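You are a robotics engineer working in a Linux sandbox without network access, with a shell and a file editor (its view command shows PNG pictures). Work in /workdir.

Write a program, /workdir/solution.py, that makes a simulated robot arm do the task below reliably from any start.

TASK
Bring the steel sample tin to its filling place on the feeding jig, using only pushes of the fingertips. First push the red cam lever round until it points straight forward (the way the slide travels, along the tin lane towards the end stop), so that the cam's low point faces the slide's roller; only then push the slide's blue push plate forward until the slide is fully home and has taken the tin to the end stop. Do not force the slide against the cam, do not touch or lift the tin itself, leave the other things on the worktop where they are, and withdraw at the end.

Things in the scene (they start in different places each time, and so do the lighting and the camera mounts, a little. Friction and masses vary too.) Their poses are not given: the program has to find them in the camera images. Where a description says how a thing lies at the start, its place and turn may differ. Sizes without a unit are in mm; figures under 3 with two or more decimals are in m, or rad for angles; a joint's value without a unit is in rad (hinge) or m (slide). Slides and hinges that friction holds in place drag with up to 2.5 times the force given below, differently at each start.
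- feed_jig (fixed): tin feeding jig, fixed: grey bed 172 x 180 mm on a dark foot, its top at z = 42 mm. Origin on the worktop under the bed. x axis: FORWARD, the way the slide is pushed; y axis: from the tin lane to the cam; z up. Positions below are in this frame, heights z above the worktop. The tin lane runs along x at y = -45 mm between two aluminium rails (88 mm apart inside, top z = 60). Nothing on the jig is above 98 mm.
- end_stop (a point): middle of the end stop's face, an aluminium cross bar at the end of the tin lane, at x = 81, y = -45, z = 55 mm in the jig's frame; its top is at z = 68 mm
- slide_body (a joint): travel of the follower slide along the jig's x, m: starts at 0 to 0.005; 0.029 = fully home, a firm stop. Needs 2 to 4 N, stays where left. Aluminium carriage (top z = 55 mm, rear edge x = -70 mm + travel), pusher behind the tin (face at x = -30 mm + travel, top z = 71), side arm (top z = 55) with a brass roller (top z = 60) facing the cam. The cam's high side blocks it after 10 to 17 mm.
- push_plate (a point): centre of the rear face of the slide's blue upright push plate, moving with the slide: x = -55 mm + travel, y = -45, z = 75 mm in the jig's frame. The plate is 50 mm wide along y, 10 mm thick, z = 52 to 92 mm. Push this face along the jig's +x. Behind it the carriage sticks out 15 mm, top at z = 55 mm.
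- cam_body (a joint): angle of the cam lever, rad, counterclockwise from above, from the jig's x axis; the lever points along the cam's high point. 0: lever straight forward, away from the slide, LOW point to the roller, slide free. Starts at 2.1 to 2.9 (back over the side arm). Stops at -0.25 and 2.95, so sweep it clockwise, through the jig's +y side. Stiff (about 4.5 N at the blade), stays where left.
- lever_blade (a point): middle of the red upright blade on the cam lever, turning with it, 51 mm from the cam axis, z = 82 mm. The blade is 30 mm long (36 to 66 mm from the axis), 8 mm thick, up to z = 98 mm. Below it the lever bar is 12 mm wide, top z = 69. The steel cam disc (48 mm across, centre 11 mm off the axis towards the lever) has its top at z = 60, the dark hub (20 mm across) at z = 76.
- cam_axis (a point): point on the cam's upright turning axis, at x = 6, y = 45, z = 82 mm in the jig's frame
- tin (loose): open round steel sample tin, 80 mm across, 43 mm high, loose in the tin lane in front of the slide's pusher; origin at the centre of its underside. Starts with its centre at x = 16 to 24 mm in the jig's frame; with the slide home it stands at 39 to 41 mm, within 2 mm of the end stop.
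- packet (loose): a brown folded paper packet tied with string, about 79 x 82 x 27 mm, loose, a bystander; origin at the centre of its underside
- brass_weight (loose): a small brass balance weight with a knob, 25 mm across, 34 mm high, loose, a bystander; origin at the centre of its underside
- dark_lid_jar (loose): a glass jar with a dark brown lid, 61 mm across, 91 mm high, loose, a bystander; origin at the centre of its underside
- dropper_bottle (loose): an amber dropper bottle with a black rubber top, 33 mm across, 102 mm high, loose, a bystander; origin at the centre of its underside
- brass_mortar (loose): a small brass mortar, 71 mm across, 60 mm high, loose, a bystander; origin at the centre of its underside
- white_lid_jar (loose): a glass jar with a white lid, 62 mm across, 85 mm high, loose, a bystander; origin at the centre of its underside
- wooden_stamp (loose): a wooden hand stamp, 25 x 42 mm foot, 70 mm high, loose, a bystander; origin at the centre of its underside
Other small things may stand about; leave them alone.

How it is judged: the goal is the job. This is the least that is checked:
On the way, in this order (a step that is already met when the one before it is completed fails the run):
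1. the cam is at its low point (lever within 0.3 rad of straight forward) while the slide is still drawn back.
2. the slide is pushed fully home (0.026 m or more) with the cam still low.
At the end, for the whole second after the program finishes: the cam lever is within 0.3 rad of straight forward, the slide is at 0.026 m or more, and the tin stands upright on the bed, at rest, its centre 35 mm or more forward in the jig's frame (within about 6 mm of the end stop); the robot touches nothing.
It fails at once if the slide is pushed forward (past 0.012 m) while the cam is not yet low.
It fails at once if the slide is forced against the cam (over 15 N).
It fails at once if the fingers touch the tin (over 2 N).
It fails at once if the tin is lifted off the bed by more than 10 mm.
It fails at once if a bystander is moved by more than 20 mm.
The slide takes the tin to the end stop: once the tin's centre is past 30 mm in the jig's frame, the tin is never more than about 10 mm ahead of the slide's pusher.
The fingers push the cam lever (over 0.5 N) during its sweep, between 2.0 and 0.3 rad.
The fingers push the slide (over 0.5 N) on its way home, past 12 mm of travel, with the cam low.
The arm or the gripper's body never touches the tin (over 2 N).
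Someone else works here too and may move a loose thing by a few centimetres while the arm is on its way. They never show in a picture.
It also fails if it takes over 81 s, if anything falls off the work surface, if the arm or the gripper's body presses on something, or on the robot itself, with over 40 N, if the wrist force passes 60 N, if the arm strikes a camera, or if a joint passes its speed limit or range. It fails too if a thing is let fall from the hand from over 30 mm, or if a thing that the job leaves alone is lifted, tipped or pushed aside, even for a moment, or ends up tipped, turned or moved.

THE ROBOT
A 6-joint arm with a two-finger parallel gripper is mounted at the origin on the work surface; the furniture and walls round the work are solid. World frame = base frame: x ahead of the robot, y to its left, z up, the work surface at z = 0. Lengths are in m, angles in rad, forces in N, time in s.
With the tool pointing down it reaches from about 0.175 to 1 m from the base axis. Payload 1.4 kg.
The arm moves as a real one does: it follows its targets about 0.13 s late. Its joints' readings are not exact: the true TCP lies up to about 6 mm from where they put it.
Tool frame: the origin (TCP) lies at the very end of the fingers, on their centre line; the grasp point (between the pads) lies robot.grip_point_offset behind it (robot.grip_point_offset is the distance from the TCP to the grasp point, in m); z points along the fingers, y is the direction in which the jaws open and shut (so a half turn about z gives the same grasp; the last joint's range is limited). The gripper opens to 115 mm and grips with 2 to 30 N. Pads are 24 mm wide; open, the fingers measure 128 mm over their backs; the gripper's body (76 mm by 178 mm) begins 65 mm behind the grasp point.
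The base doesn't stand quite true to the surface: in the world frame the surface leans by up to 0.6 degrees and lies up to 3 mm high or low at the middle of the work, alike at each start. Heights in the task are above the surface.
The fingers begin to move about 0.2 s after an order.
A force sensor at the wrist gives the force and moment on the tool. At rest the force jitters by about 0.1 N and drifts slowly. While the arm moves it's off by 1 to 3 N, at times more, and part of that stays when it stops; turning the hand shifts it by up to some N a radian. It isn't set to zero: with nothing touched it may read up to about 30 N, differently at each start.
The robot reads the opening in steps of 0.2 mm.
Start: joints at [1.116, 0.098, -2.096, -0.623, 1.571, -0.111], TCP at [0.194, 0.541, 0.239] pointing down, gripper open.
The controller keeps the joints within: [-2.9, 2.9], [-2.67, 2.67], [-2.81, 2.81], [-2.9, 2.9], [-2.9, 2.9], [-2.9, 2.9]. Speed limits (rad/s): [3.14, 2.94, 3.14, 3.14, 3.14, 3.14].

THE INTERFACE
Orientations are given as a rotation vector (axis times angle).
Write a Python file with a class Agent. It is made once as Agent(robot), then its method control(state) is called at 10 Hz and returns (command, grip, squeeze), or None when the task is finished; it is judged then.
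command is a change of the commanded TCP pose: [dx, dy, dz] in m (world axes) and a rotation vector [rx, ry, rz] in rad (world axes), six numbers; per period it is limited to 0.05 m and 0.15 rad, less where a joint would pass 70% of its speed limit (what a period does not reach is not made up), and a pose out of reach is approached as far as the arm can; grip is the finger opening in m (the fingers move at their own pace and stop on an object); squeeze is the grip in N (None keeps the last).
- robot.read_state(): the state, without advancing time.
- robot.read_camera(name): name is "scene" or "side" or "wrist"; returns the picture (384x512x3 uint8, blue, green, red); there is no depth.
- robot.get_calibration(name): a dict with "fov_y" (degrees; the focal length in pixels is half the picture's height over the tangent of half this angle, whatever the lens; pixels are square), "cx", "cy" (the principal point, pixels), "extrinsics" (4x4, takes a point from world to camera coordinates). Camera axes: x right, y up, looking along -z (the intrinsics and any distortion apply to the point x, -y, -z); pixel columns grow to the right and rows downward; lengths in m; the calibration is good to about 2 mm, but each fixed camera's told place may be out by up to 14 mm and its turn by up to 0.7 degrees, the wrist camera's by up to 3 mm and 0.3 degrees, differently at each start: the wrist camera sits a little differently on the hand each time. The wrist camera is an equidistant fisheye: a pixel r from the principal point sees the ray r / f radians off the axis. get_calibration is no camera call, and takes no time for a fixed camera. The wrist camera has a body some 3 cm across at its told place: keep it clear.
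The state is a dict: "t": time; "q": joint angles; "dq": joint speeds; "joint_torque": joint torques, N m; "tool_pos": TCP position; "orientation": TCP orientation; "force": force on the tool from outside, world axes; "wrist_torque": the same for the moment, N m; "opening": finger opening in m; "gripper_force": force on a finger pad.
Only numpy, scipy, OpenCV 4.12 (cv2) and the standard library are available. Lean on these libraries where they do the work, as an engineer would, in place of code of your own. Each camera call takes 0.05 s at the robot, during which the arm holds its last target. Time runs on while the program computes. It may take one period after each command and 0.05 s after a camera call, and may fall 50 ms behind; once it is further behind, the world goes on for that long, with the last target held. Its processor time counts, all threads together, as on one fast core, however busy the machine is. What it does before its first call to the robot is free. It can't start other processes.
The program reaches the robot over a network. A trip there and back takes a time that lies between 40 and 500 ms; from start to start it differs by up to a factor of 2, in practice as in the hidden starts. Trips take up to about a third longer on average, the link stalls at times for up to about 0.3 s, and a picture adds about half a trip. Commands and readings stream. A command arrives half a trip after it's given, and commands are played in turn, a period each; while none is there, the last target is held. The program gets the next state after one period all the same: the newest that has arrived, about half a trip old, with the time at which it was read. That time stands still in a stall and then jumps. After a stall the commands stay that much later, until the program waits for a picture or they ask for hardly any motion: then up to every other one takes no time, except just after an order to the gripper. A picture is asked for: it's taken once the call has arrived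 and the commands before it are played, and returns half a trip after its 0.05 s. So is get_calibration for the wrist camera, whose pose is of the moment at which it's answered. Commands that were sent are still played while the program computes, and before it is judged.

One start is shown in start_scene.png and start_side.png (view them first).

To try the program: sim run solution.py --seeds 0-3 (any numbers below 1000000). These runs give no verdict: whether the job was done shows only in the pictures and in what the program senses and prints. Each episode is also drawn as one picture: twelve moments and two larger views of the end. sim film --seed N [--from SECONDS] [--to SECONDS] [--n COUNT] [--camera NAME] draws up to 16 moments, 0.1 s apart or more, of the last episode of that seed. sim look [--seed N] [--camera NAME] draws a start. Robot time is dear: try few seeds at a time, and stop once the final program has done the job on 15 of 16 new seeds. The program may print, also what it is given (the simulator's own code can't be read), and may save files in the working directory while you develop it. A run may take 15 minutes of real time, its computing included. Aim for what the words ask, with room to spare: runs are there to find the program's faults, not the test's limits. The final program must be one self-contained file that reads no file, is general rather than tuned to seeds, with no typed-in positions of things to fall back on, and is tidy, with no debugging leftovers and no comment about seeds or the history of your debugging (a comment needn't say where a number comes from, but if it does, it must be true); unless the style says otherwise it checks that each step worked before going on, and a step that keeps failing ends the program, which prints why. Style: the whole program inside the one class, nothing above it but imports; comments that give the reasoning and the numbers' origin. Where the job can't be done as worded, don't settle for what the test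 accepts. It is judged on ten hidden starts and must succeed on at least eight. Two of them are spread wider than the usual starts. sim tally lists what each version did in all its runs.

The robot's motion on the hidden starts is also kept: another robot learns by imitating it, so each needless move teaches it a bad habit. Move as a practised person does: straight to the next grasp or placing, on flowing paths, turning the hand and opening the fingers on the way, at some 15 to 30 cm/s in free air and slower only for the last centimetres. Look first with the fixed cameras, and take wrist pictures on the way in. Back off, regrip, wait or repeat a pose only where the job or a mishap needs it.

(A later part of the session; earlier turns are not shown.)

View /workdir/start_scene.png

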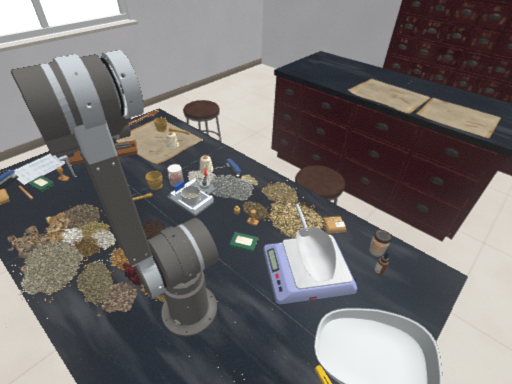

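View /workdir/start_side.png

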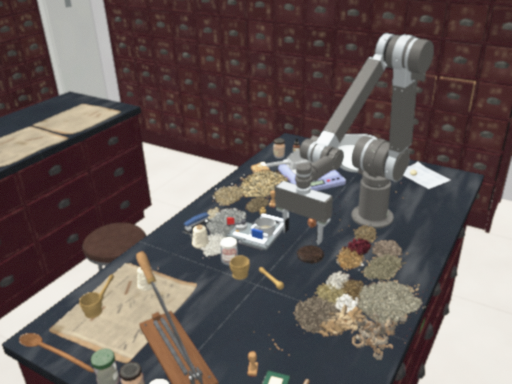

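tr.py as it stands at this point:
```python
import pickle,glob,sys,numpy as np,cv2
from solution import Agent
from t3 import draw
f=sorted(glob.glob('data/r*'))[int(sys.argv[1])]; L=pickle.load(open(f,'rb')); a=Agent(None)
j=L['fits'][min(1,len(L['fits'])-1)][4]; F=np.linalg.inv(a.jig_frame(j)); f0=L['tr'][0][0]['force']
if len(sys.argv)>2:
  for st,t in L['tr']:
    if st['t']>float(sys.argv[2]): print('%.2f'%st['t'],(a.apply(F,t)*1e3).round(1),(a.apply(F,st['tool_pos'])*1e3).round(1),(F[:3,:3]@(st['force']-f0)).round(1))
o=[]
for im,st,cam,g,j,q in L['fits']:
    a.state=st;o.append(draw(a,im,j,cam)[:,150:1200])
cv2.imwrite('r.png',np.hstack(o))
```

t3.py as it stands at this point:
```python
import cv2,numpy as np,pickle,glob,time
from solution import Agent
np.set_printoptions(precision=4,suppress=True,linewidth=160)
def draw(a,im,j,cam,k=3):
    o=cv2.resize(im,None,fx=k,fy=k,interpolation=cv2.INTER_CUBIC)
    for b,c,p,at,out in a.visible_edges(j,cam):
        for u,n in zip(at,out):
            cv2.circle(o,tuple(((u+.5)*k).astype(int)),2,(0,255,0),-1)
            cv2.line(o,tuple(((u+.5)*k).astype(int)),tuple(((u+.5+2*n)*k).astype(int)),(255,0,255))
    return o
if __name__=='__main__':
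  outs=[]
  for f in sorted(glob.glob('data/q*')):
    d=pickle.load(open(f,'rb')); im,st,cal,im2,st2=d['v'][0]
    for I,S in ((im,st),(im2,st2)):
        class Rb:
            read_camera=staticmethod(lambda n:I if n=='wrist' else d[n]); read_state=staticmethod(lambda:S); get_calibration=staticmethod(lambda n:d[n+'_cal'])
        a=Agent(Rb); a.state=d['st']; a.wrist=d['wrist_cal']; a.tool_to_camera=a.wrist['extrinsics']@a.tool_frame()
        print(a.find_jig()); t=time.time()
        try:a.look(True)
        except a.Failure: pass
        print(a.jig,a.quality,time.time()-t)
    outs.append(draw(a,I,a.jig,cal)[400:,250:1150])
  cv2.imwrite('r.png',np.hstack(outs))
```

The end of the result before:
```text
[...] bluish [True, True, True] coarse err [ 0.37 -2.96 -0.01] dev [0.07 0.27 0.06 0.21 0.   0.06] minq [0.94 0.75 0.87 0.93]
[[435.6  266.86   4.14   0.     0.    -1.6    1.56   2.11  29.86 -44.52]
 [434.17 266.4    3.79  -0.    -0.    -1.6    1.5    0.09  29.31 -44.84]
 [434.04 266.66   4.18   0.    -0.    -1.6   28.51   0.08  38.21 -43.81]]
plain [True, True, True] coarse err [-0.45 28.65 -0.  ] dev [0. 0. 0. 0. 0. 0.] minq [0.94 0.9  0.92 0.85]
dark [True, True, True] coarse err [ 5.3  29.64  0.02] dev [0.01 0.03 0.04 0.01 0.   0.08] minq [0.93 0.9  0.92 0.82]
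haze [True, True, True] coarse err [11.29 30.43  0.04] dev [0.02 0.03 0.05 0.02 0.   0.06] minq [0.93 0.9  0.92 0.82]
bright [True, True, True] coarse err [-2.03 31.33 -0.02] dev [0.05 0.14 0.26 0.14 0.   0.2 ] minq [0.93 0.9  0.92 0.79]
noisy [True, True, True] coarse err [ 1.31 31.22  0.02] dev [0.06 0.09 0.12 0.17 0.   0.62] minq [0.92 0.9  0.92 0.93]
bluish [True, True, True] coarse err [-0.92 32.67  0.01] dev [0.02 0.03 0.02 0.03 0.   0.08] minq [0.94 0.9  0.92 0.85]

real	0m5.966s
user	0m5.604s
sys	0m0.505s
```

```bash
cd /workdir; cat solution.py wrap.txt > dev.py; sim run dev.py --seeds 100-102; sed -i 's/for b,c,p,at,out in a.visible_edges(j,cam):/for b,c,p,at,out in (e.values() for e in a.visible_edges(j,cam)):/' t3.py; python3 tr.py -1 5
```

```text
seed 100: ran (13.74 s, 0.19 s of it while the program computed)
  peaks (forces smoothed over 0.04 s; joint_speed as a share of its limit): {'wrist_N': 23.5, 'joint_speed': 0.17}
  printed:
    t2.9 xyz [412.3 345.5   3.4] rot [ 1.000e-03  2.000e-03 -1.894e+00] trav 0.2 cam 2.643 tin 23.6 -44.9 {'bright': 0.98, 'rimmed': 0.98, 'brass': 0.0, 'blue': 1.0, 'red': 1.0} cpu 0.05
    t6.6 xyz [412.5 345.5   3.5] rot [ 0.002 -0.002 -1.895] trav 0.3 cam 0.003 tin 23.0 -45.1 {'bright': 0.99, 'rimmed': 0.96, 'brass': 1.0, 'blue': 0.92, 'red': 1.0} cpu 0.06
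    t12.3 xyz [410.8 344.9   3.8] rot [ 0.    -0.004 -1.894] trav 28.5 cam -0.003 tin 38.6 -44.2 {'bright': 0.98, 'rimmed': 0.86, 'brass': 0.62, 'blue': 1.0, 'red': 1.0} cpu 0.05
    Done: lever at -0.00 rad, slide at 28.5 mm, tin at 38.6 mm.
seed 101: ran (13.63 s, 0.17 s of it while the program computed)
  peaks (forces smoothed over 0.04 s; joint_speed as a share of its limit): {'wrist_N': 20.03, 'joint_speed': 0.21}
  printed:
    t2.9 xyz [442.9 262.3   4.3] rot [ 1.000e-03 -5.000e-03 -1.669e+00] trav 0.6 cam 2.870 tin 18.8 -43.4 {'bright': 0.97, 'rimmed': 0.9, 'brass': 0.3, 'blue': 0.97, 'red': 1.0} cpu 0.05
    t6.6 xyz [441.8 262.    3.8] rot [-1.000e-03 -9.000e-03 -1.669e+00] trav 0.6 cam 0.044 tin 18.6 -43.8 {'bright': 0.96, 'rimmed': 0.99, 'brass': 1.0, 'blue': 0.92, 'red': 1.0} cpu 0.05
    t12.2 xyz [442.  261.8   4.5] rot [-0.002 -0.011 -1.671] trav 28.6 cam 0.022 tin 38.2 -43.6 {'bright': 0.96, 'rimmed': 0.93, 'brass': 0.67, 'blue': 1.0, 'red': 1.0} cpu 0.05
    Done: lever at 0.02 rad, slide at 28.6 mm, tin at 38.2 mm.
seed 102: ran (14.09 s, 0.2 s of it while the program computed)
  peaks (forces smoothed over 0.04 s; joint_speed as a share of its limit): {'wrist_N': 24.22, 'joint_speed': 0.19}
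  printed:
    t2.7 xyz [385.1 319.8   0.9] rot [ 1.000e-03 -9.000e-03 -1.784e+00] trav 2.3 cam 2.881 tin 22.9 -45.5 {'bright': 0.96, 'rimmed': 0.86, 'brass': 0.75, 'blue': 0.97, 'red': 0.83} cpu 0.06
    t6.5 xyz [3.835e+02 3.187e+02 3.000e-01] rot [ 1.000e-03 -8.000e-03 -1.788e+00] trav 0.7 cam 0.042 tin 21.2 -45.6 {'bright': 0.99, 'rimmed': 1.0, 'brass': 1.0, 'blue': 0.89, 'red': 1.0} cpu 0.06
    t12.6 xyz [382.8 318.6   0.7] rot [ 0.002 -0.003 -1.789] trav 28.9 cam 0.029 tin 39.0 -44.4 {'bright': 0.98, 'rimmed': 0.93, 'brass': 0.69, 'blue': 0.96, 'red': 0.95} cpu 0.05
    Done: lever at 0.03 rad, slide at 28.9 mm, tin at 39.0 mm.
seed 100 drawn, picture: /workdir/pics/film_10_100.png
seed 101 drawn, picture: /workdir/pics/film_10_101.png
seed 102 drawn, picture: /workdir/pics/film_10_102.png
3 run
5.07 [13.2 98.2 82.8] [-19.9  89.9  82.1] [-6.5 -8.5 -1.1]
5.16 [21.1 96.6 82.7] [-13.3  92.9  82.4] [-7.6 -6.5 -0.9]
5.24 [28.5 93.7 82.7] [-7.5 94.7 82.6] [-10.2  -8.   -1.4]
5.36 [35.5 89.8 82.7] [ 1.1 96.6 83.2] [-10.9  -5.8  -1.5]
5.44 [41.7 84.7 82.7] [ 7.6 97.2 83.6] [-10.6  -3.3  -0.9]
5.56 [47.  78.8 82.6] [16.7 96.6 84.2] [-10.   -1.6  -0.3]
5.67 [51.4 72.1 82.6] [24.9 94.3 84.6] [-9.5  0.8 -0.6]
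5.78 [54.7 64.9 82.6] [32.4 90.6 84.8] [-8.9  1.9 -0.1]
5.87 [56.7 58.5 82.6] [38.2 86.4 85. ] [-8.7  2.8  0.5]
5.97 [57.7 54.5 82.6] [43.7 81.  85.1] [-8.4  3.7  0.3]
6.05 [58.  53.1 82.6] [48.  76.2 85.2] [-7.3  4.4  1.1]
6.17 [58.  53.  82.6] [52.6 68.  85.2] [-6.4  5.1  0.6]
6.27 [58.  53.3 83.6] [54.7 62.6 85.2] [-5.9  5.6  0.7]
6.75 [57.9 54.4 87.4] [56.2 56.8 85.3] [-5.9  6.3 -0.5]
6.87 [57.6 56.8 95.6] [56.2 56.8 85.3] [-6.1  6.4 -0.3]
6.94 [ 57.   59.6 106. ] [56.2 56.8 85.3] [-5.8  6.2 -0.8]
7.06 [ 54.4  60.7 115.9] [56.8 56.4 85.7] [-4.6  7.3 -4.2]
7.16 [ 47.1  56.2 121. ] [58.2 56.1 88.1] [-1.   5.1 -4.4]
7.26 [ 36.5  47.8 121.9] [58.4 56.8 95.1] [ 0.5 -0.1 -0.6]
7.35 [ 21.6  35.4 122. ] [ 56.9  59.1 105.4] [ 0.1 -0.6 -0.3]
7.46 [  2.9  20.  122. ] [ 52.7  60.7 117.3] [0.2 0.  0.1]
7.53 [-17.7   3.  122. ] [ 47.3  58.1 122. ] [0.3 0.3 1. ]
7.65 [-37.1 -13.1 122. ] [ 35.2  47.8 123.4] [ 0.8 -0.1  0.1]
7.77 [-53.2 -26.4 122. ] [ 17.9  32.5 122.4] [ 0.6  0.4 -0. ]
7.84 [-64.8 -35.9 121.2] [  4.8  21.5 122.1] [0.8 0.3 0.2]
7.93 [-72.1 -42.  119.5] [-12.7   7.  122.1] [-0.1  0.1  0.5]
8.04 [-75.6 -44.9 114.6] [-33.7 -10.3 122.1] [-0.8 -0.6  0.7]
8.16 [-75.7 -45.  106.6] [-52.  -25.3 122. ] [-0.3 -0.6  1. ]
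8.26 [-75.7 -45.   97. ] [-62.9 -34.5 121.3] [-0.8  0.   0.4]
8.35 [-75.7 -45.   87.3] [-70.  -40.4 119.8] [ 0.2 -0.3  0.3]
8.43 [-75.7 -45.   79.4] [-74.1 -43.4 116.8] [0.2 0.2 0.1]
8.56 [-73.5 -45.   74.6] [-76.  -44.4 108.4] [ 0.1 -0.   0.7]
8.67 [-69.8 -45.   74. ] [-75.9 -44.5  97.9] [-0.2  0.2  0.2]
8.76 [-66.3 -45.   74. ] [-75.4 -44.8  88.4] [-0.1  0.5 -0.5]
8.86 [-62.8 -45.   74. ] [-74.9 -45.1  79.8] [ 0.3  0.1 -0.3]
8.96 [-59.3 -45.   74. ] [-73.5 -45.6  74.6] [-0.4 -0.3  0.4]
9.05 [-55.8 -45.   74. ] [-70.4 -45.7  73. ] [-0.3 -0.3  0.4]
9.16 [-52.3 -45.   74. ] [-66.8 -45.6  73.4] [-4.  -0.6 -3.5]
9.26 [-48.8 -45.   74. ] [-63.8 -45.5  74.3] [-4.6 -0.7 -2.9]
9.35 [-45.5 -45.   74. ] [-60.6 -45.4  74.5] [-4.1 -0.8 -3.7]
9.46 [-43.2 -45.   74. ] [-56.8 -45.3  74.4] [-4.4 -1.9 -1.7]
9.54 [-42.1 -45.   74. ] [-53.9 -45.3  74.4] [-4.2 -2.1 -2.1]
9.65 [-42. -45.  74.] [-50.1 -45.3  74.4] [-4.2 -3.1 -0.9]
9.76 [-41.1 -45.   74. ] [-46.5 -45.2  74.4] [-4.  -3.5 -0.5]
9.86 [-40.2 -45.   74. ] [-44.  -45.2  74.4] [-3.9 -3.5 -0.1]
9.95 [-39.3 -45.   74. ] [-42.8 -45.1  74.4] [-4.  -4.1  0.9]
10.06 [-39. -45.  74.] [-42.3 -45.1  74.3] [-3.6 -3.7  0.2]
10.12 [-39. -45.  74.] [-42.  -45.   74.3] [-3.6 -4.   0.5]
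10.25 [-38.6 -45.   74. ] [-40.9 -45.   74.3] [-3.7 -3.8  0.3]
10.35 [-37.7 -45.   74. ] [-40.  -45.   74.3] [-3.9 -3.8  0.4]
10.46 [-37.2 -45.   74. ] [-39.5 -45.   74.3] [-4.3 -3.9  0.7]
10.55 [-37.1 -45.   74. ] [-39.4 -45.   74.4] [-5.1 -3.7 -0.3]
10.66 [-37.1 -45.   74. ] [-39.4 -45.   74.4] [-8.5 -2.9 -3.3]
10.76 [-38.1 -45.   74.3] [-39.3 -45.1  74.5] [-15.4  -0.7 -10.5]
10.86 [-40.9 -45.   75.3] [-39.3 -45.1  74.6] [-18.4   0.2 -13.9]
10.96 [-44.7 -45.   79.9] [-39.3 -45.1  74.6] [-18.8  -0.  -13.8]
11.06 [-47.3 -45.   90. ] [-39.3 -45.1  74.6] [-18.6   0.1 -14. ]
11.16 [-49.4 -45.  105.4] [-39.3 -45.1  74.6] [-16.1  -1.  -12.8]
11.26 [-51.2 -45.  125.2] [-39.4 -44.8  74.6] [-2.4 -1.8 -1.6]
11.36 [-53.  -45.  145.5] [-41.5 -44.2  77.9] [-0.4 -0.2 -0.3]
11.43 [-54.4 -45.  162.2] [-44.2 -44.2  84.2] [-0.3  0.4 -0.5]
11.55 [-55.4 -45.  172.9] [-47.6 -44.1 100.7] [-0.8  0.1 -0.4]
11.66 [-55.8 -45.  178.1] [-49.9 -44.1 121.3] [-0.9 -0.9 -1.2]
11.76 [-56.  -45.  179.8] [-52.2 -43.8 142.3] [-0.4  0.2  0.4]
11.83 [-56. -45. 180.] [-53.8 -43.5 156.6] [-0.5 -1.1  0.5]
11.96 [-56. -45. 180.] [-55.6 -43.3 173.4] [-0.4 -0.3  1. ]
```

View /workdir/pics/film_10_102.png

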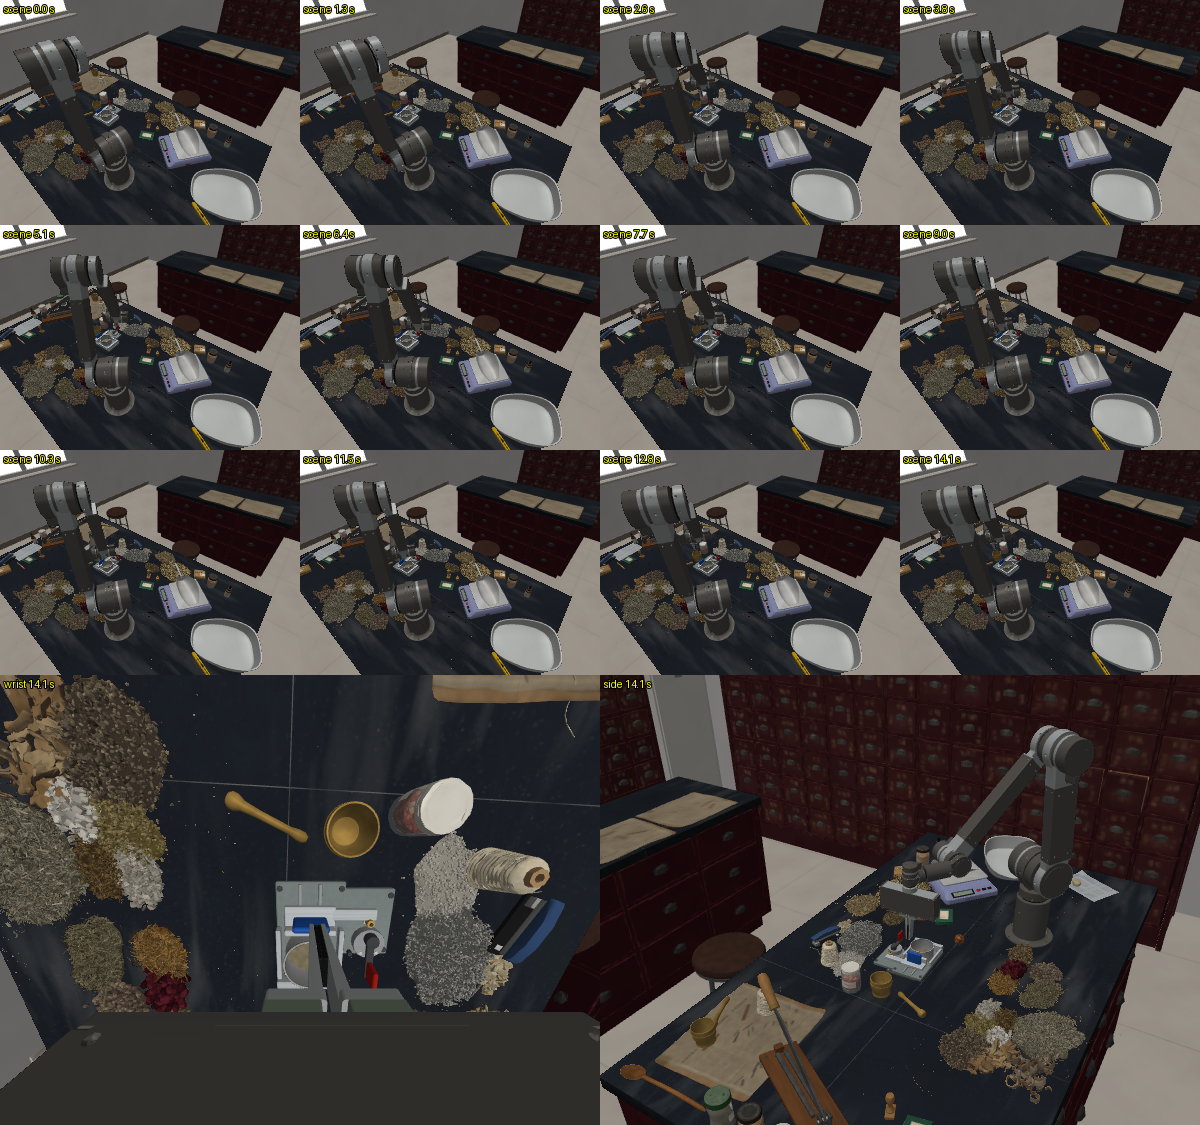

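```bash
cd /workdir; sim run solution.py --seeds 200-203; sim run solution.py --seeds 204-207; sim tally
```

```text
seed 200: ran (13.32 s, 0.15 s of it while the program computed)
  peaks (forces smoothed over 0.04 s; joint_speed as a share of its limit): {'wrist_N': 24.12, 'joint_speed': 0.17}
  printed:
    Done: lever at 0.00 rad, slide at 28.5 mm, tin at 38.1 mm.
seed 201: ran (13.26 s, 0.12 s of it while the program computed)
  peaks (forces smoothed over 0.04 s; joint_speed as a share of its limit): {'wrist_N': 23.64, 'joint_speed': 0.22}
  printed:
    Done: lever at -0.02 rad, slide at 28.5 mm, tin at 38.4 mm.
seed 202: ran (12.62 s)
  peaks (forces smoothed over 0.04 s; joint_speed as a share of its limit): {'wrist_N': 19.21, 'joint_speed': 0.23}
  printed:
    Done: lever at -0.01 rad, slide at 28.4 mm, tin at 38.2 mm.
seed 203: ran (13.53 s)
  peaks (forces smoothed over 0.04 s; joint_speed as a share of its limit): {'wrist_N': 22.78, 'joint_speed': 0.18}
  printed:
    Done: lever at 0.01 rad, slide at 28.6 mm, tin at 38.7 mm.
seed 200 drawn, picture: /workdir/pics/film_14_200.png
seed 201 drawn, picture: /workdir/pics/film_14_201.png
seed 202 drawn, picture: /workdir/pics/film_14_202.png
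seed 203 drawn, picture: /workdir/pics/film_14_203.png
4 run
seed 204: ran (13.22 s, 0.1 s of it while the program computed)
  peaks (forces smoothed over 0.04 s; joint_speed as a share of its limit): {'wrist_N': 23.17, 'joint_speed': 0.18}
  printed:
    Done: lever at -0.00 rad, slide at 28.4 mm, tin at 38.5 mm.
seed 205: ran (14.52 s, 0.15 s of it while the program computed)
  peaks (forces smoothed over 0.04 s; joint_speed as a share of its limit): {'wrist_N': 22.17, 'joint_speed': 0.19}
  printed:
    Done: lever at -0.02 rad, slide at 28.6 mm, tin at 38.8 mm.
seed 206: ran (13.88 s, 0.11 s of it while the program computed)
  peaks (forces smoothed over 0.04 s; joint_speed as a share of its limit): {'wrist_N': 22.5, 'joint_speed': 0.19}
  printed:
    Done: lever at -0.00 rad, slide at 28.7 mm, tin at 38.8 mm.
seed 207: ran (13.72 s, 0.1 s of it while the program computed)
  peaks (forces smoothed over 0.04 s; joint_speed as a share of its limit): {'wrist_N': 22.19, 'joint_speed': 0.22}
  printed:
    Done: lever at -0.01 rad, slide at 28.5 mm, tin at 38.3 mm.
seed 204 drawn, picture: /workdir/pics/film_18_204.png
seed 205 drawn, picture: /workdir/pics/film_18_205.png
seed 206 drawn, picture: /workdir/pics/film_18_206.png
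seed 207 drawn, picture: /workdir/pics/film_18_207.png
4 run
version 1, probe.py: 1 runs, on seeds 0; peak wrist force 0 N, highest fall 0 mm, largest shift of a thing to be left alone 0 mm
version 2, probe.py: 2 runs, on seeds 0-1; peak wrist force 0 N, highest fall 0 mm, largest shift of a thing to be left alone 0 mm
version 3, dev.py: 1 runs, on seeds 0; peak wrist force 40 N, highest fall 0 mm, largest shift of a thing to be left alone 0 mm
version 4, dev.py: 3 runs, on seeds 9-11; peak wrist force 26 N, highest fall 0 mm, largest shift of a thing to be left alone 0 mm
version 5, dev.py: 3 runs, on seeds 100-102; peak wrist force 24 N, highest fall 0 mm, largest shift of a thing to be left alone 0 mm
version 6, solution.py as it stands: 8 runs, on seeds 200-207; peak wrist force 24 N, highest fall 0 mm, largest shift of a thing to be left alone 0 mm
```

```bash
cd /workdir; sim run solution.py --seeds 208-211 | grep -v drawn; sim run solution.py --seeds 212-215 | grep -v drawn; sim tally | tail -1
python3 - <<'E'
import cv2,glob,numpy as np
t=[cv2.resize(cv2.imread(glob.glob(f'pics/film_*_{s}.png')[0])[790:1030,220:480],None,fx=1.9,fy=1.9,interpolation=cv2.INTER_CUBIC) for s in range(200,216)]
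cv2.imwrite('r.png',np.vstack([np.hstack(t[i*4:i*4+4]) for i in range(4)]))
E
```

View /workdir/r.png

```text
seed 208: ran (13.44 s, 0.16 s of it while the program computed)
  peaks (forces smoothed over 0.04 s; joint_speed as a share of its limit): {'wrist_N': 22.75, 'joint_speed': 0.2}
  printed:
    Done: lever at 0.01 rad, slide at 28.8 mm, tin at 38.9 mm.
seed 209: ran (13.57 s, 0.15 s of it while the program computed)
  peaks (forces smoothed over 0.04 s; joint_speed as a share of its limit): {'wrist_N': 24.22, 'joint_speed': 0.18}
  printed:
    Done: lever at -0.01 rad, slide at 28.5 mm, tin at 38.2 mm.
seed 210: ran (13.02 s, 0.1 s of it while the program computed)
  peaks (forces smoothed over 0.04 s; joint_speed as a share of its limit): {'wrist_N': 20.95, 'joint_speed': 0.25}
  printed:
    Done: lever at 0.03 rad, slide at 28.5 mm, tin at 38.5 mm.
seed 211: ran (13.27 s, 0.16 s of it while the program computed)
  peaks (forces smoothed over 0.04 s; joint_speed as a share of its limit): {'wrist_N': 21.72, 'joint_speed': 0.23}
  printed:
    Done: lever at -0.01 rad, slide at 30.6 mm, tin at 40.3 mm.
4 run
seed 212: ran (12.46 s, 0.16 s of it while the program computed)
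  peaks (forces smoothed over 0.04 s; joint_speed as a share of its limit): {'wrist_N': 24.91, 'joint_speed': 0.25}
  printed:
    Done: lever at -0.01 rad, slide at 28.5 mm, tin at 38.1 mm.
seed 213: ran (13.76 s, 0.18 s of it while the program computed)
  peaks (forces smoothed over 0.04 s; joint_speed as a share of its limit): {'wrist_N': 15.24, 'joint_speed': 0.19}
  printed:
    Done: lever at 0.00 rad, slide at 28.6 mm, tin at 38.5 mm.
seed 214: ran (13.48 s, 0.17 s of it while the program computed)
  peaks (forces smoothed over 0.04 s; joint_speed as a share of its limit): {'wrist_N': 18.94, 'joint_speed': 0.25}
  printed:
    Done: lever at -0.01 rad, slide at 28.4 mm, tin at 38.1 mm.
seed 215: ran (6.17 s, 0.06 s of it while the program computed)
  peaks (forces smoothed over 0.04 s; joint_speed as a share of its limit): {'wrist_N': 0.5, 'joint_speed': 0.26}
  printed:
    Stopped: the wrist camera does not find the jig where the fixed cameras put it.
4 run
version 6, solution.py as it stands: 16 runs, on seeds 200-215; peak wrist force 25 N, highest fall 0 mm, largest shift of a thing to be left alone 0 mm
```

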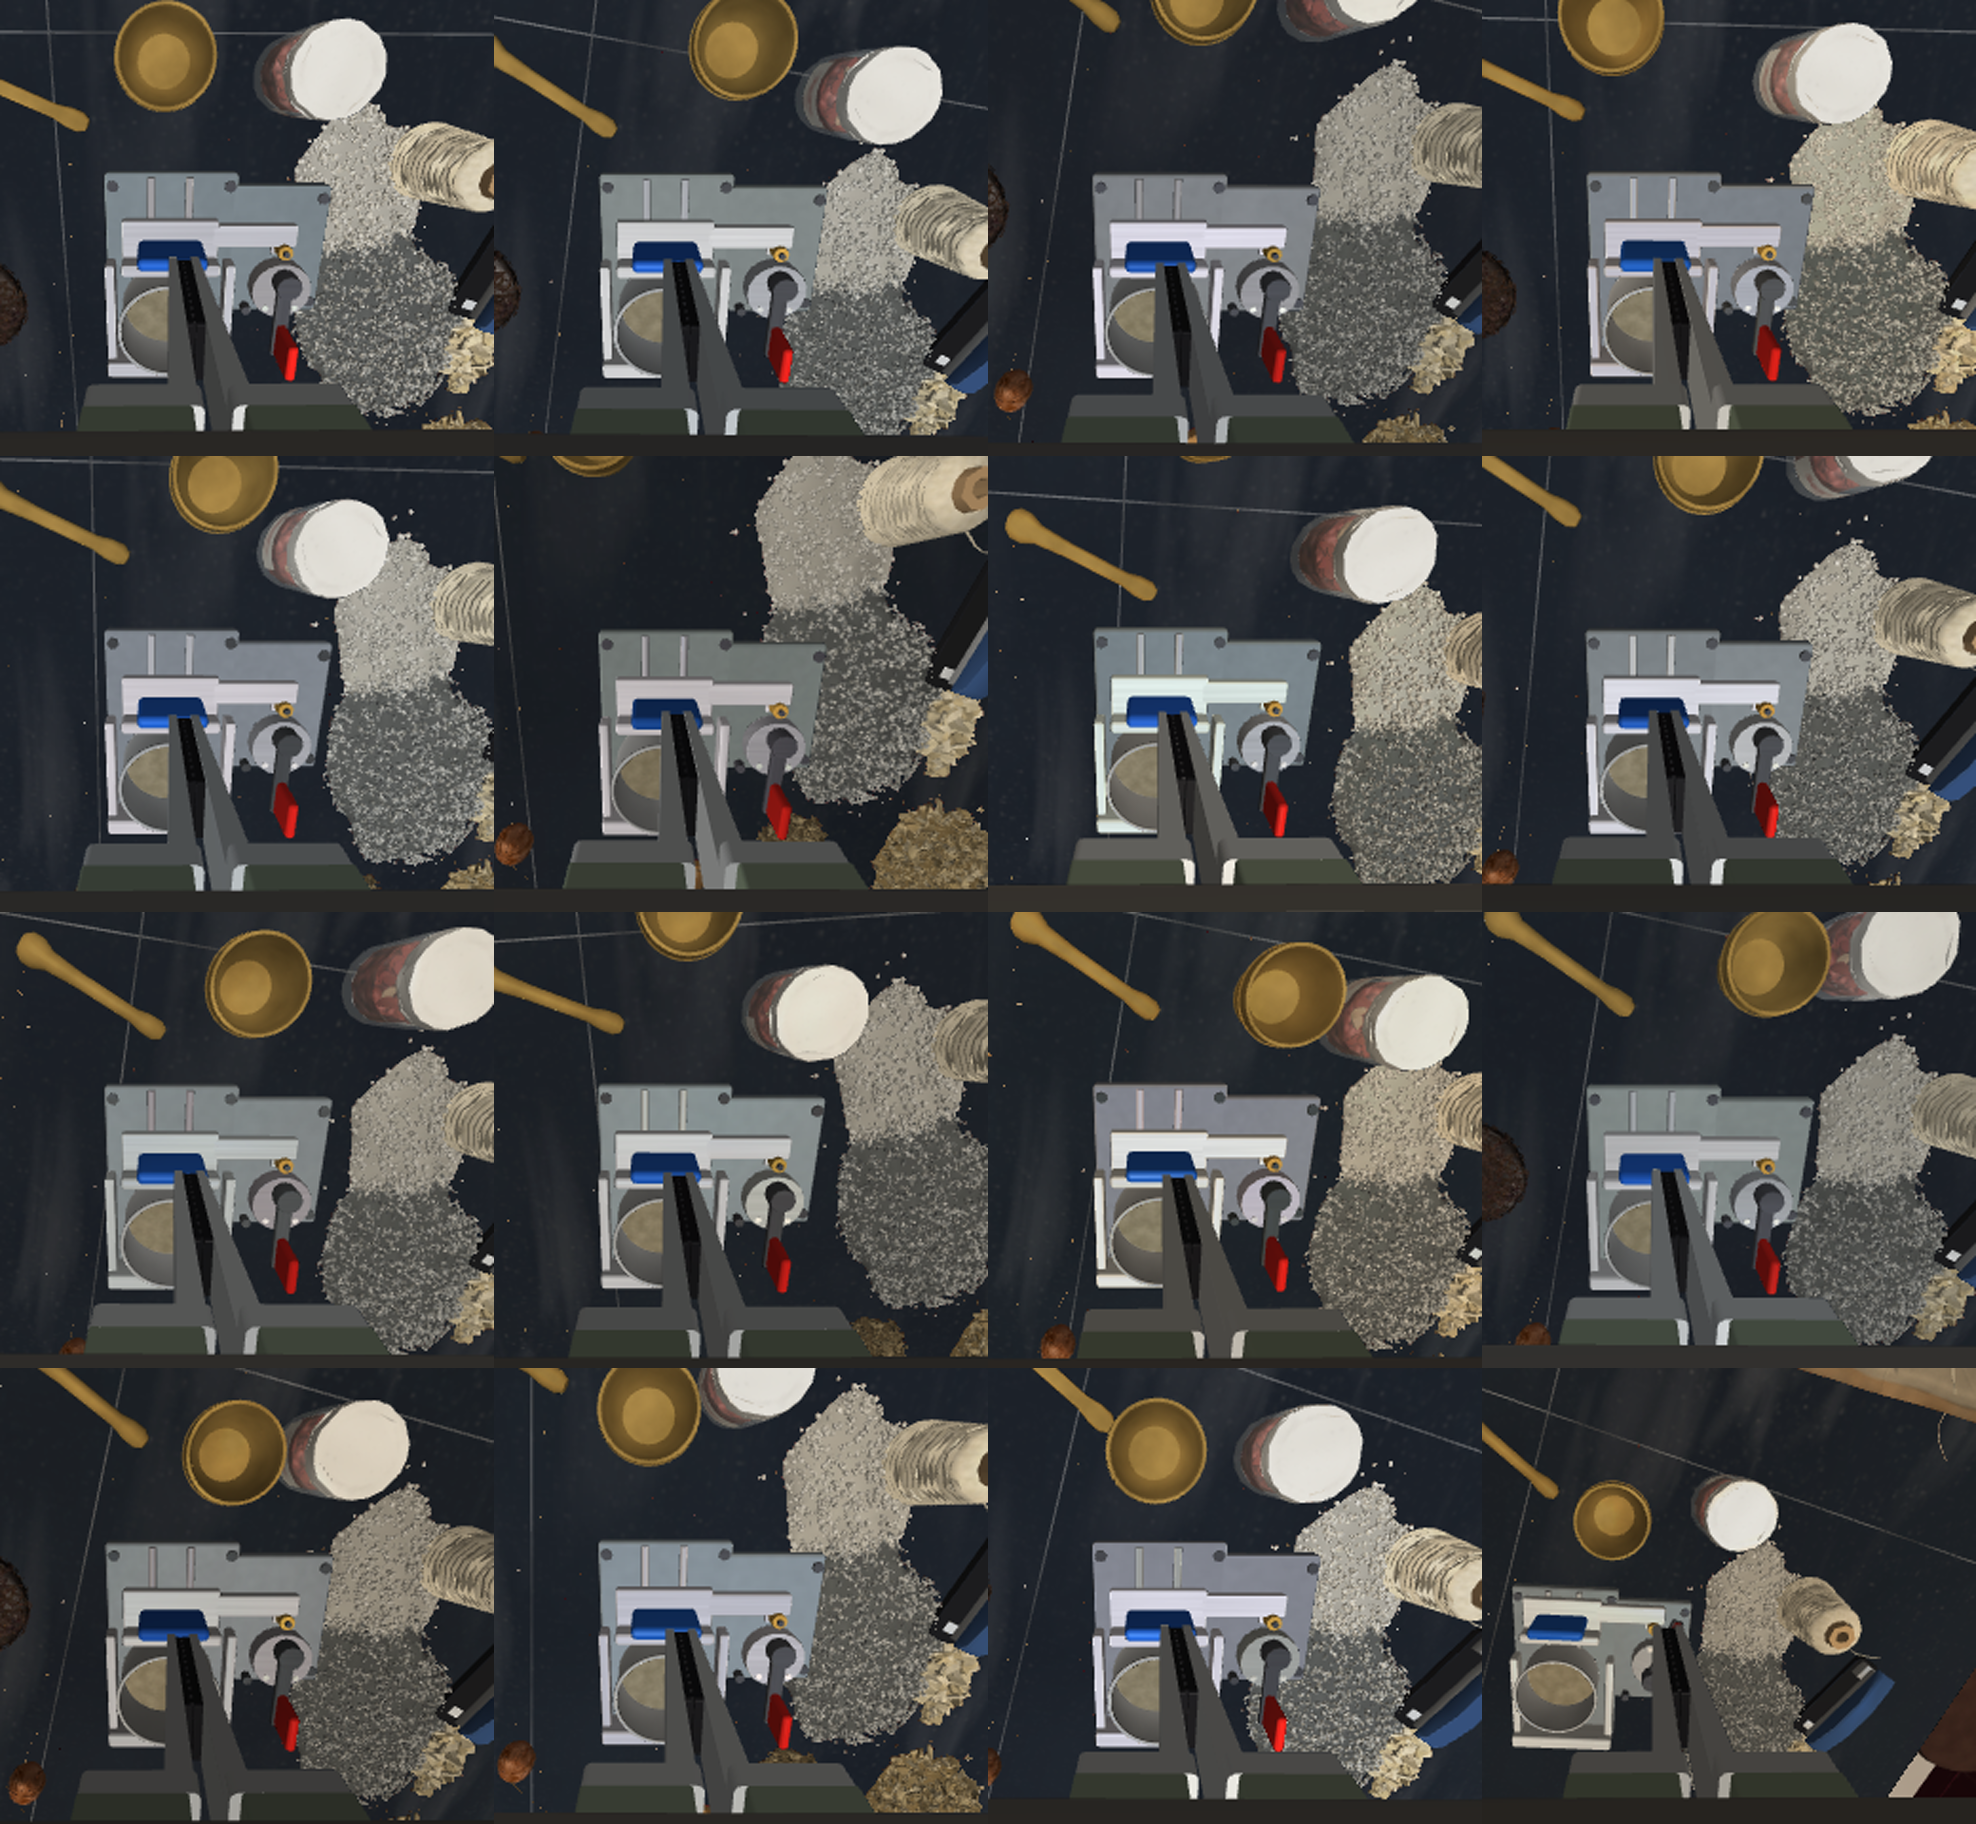

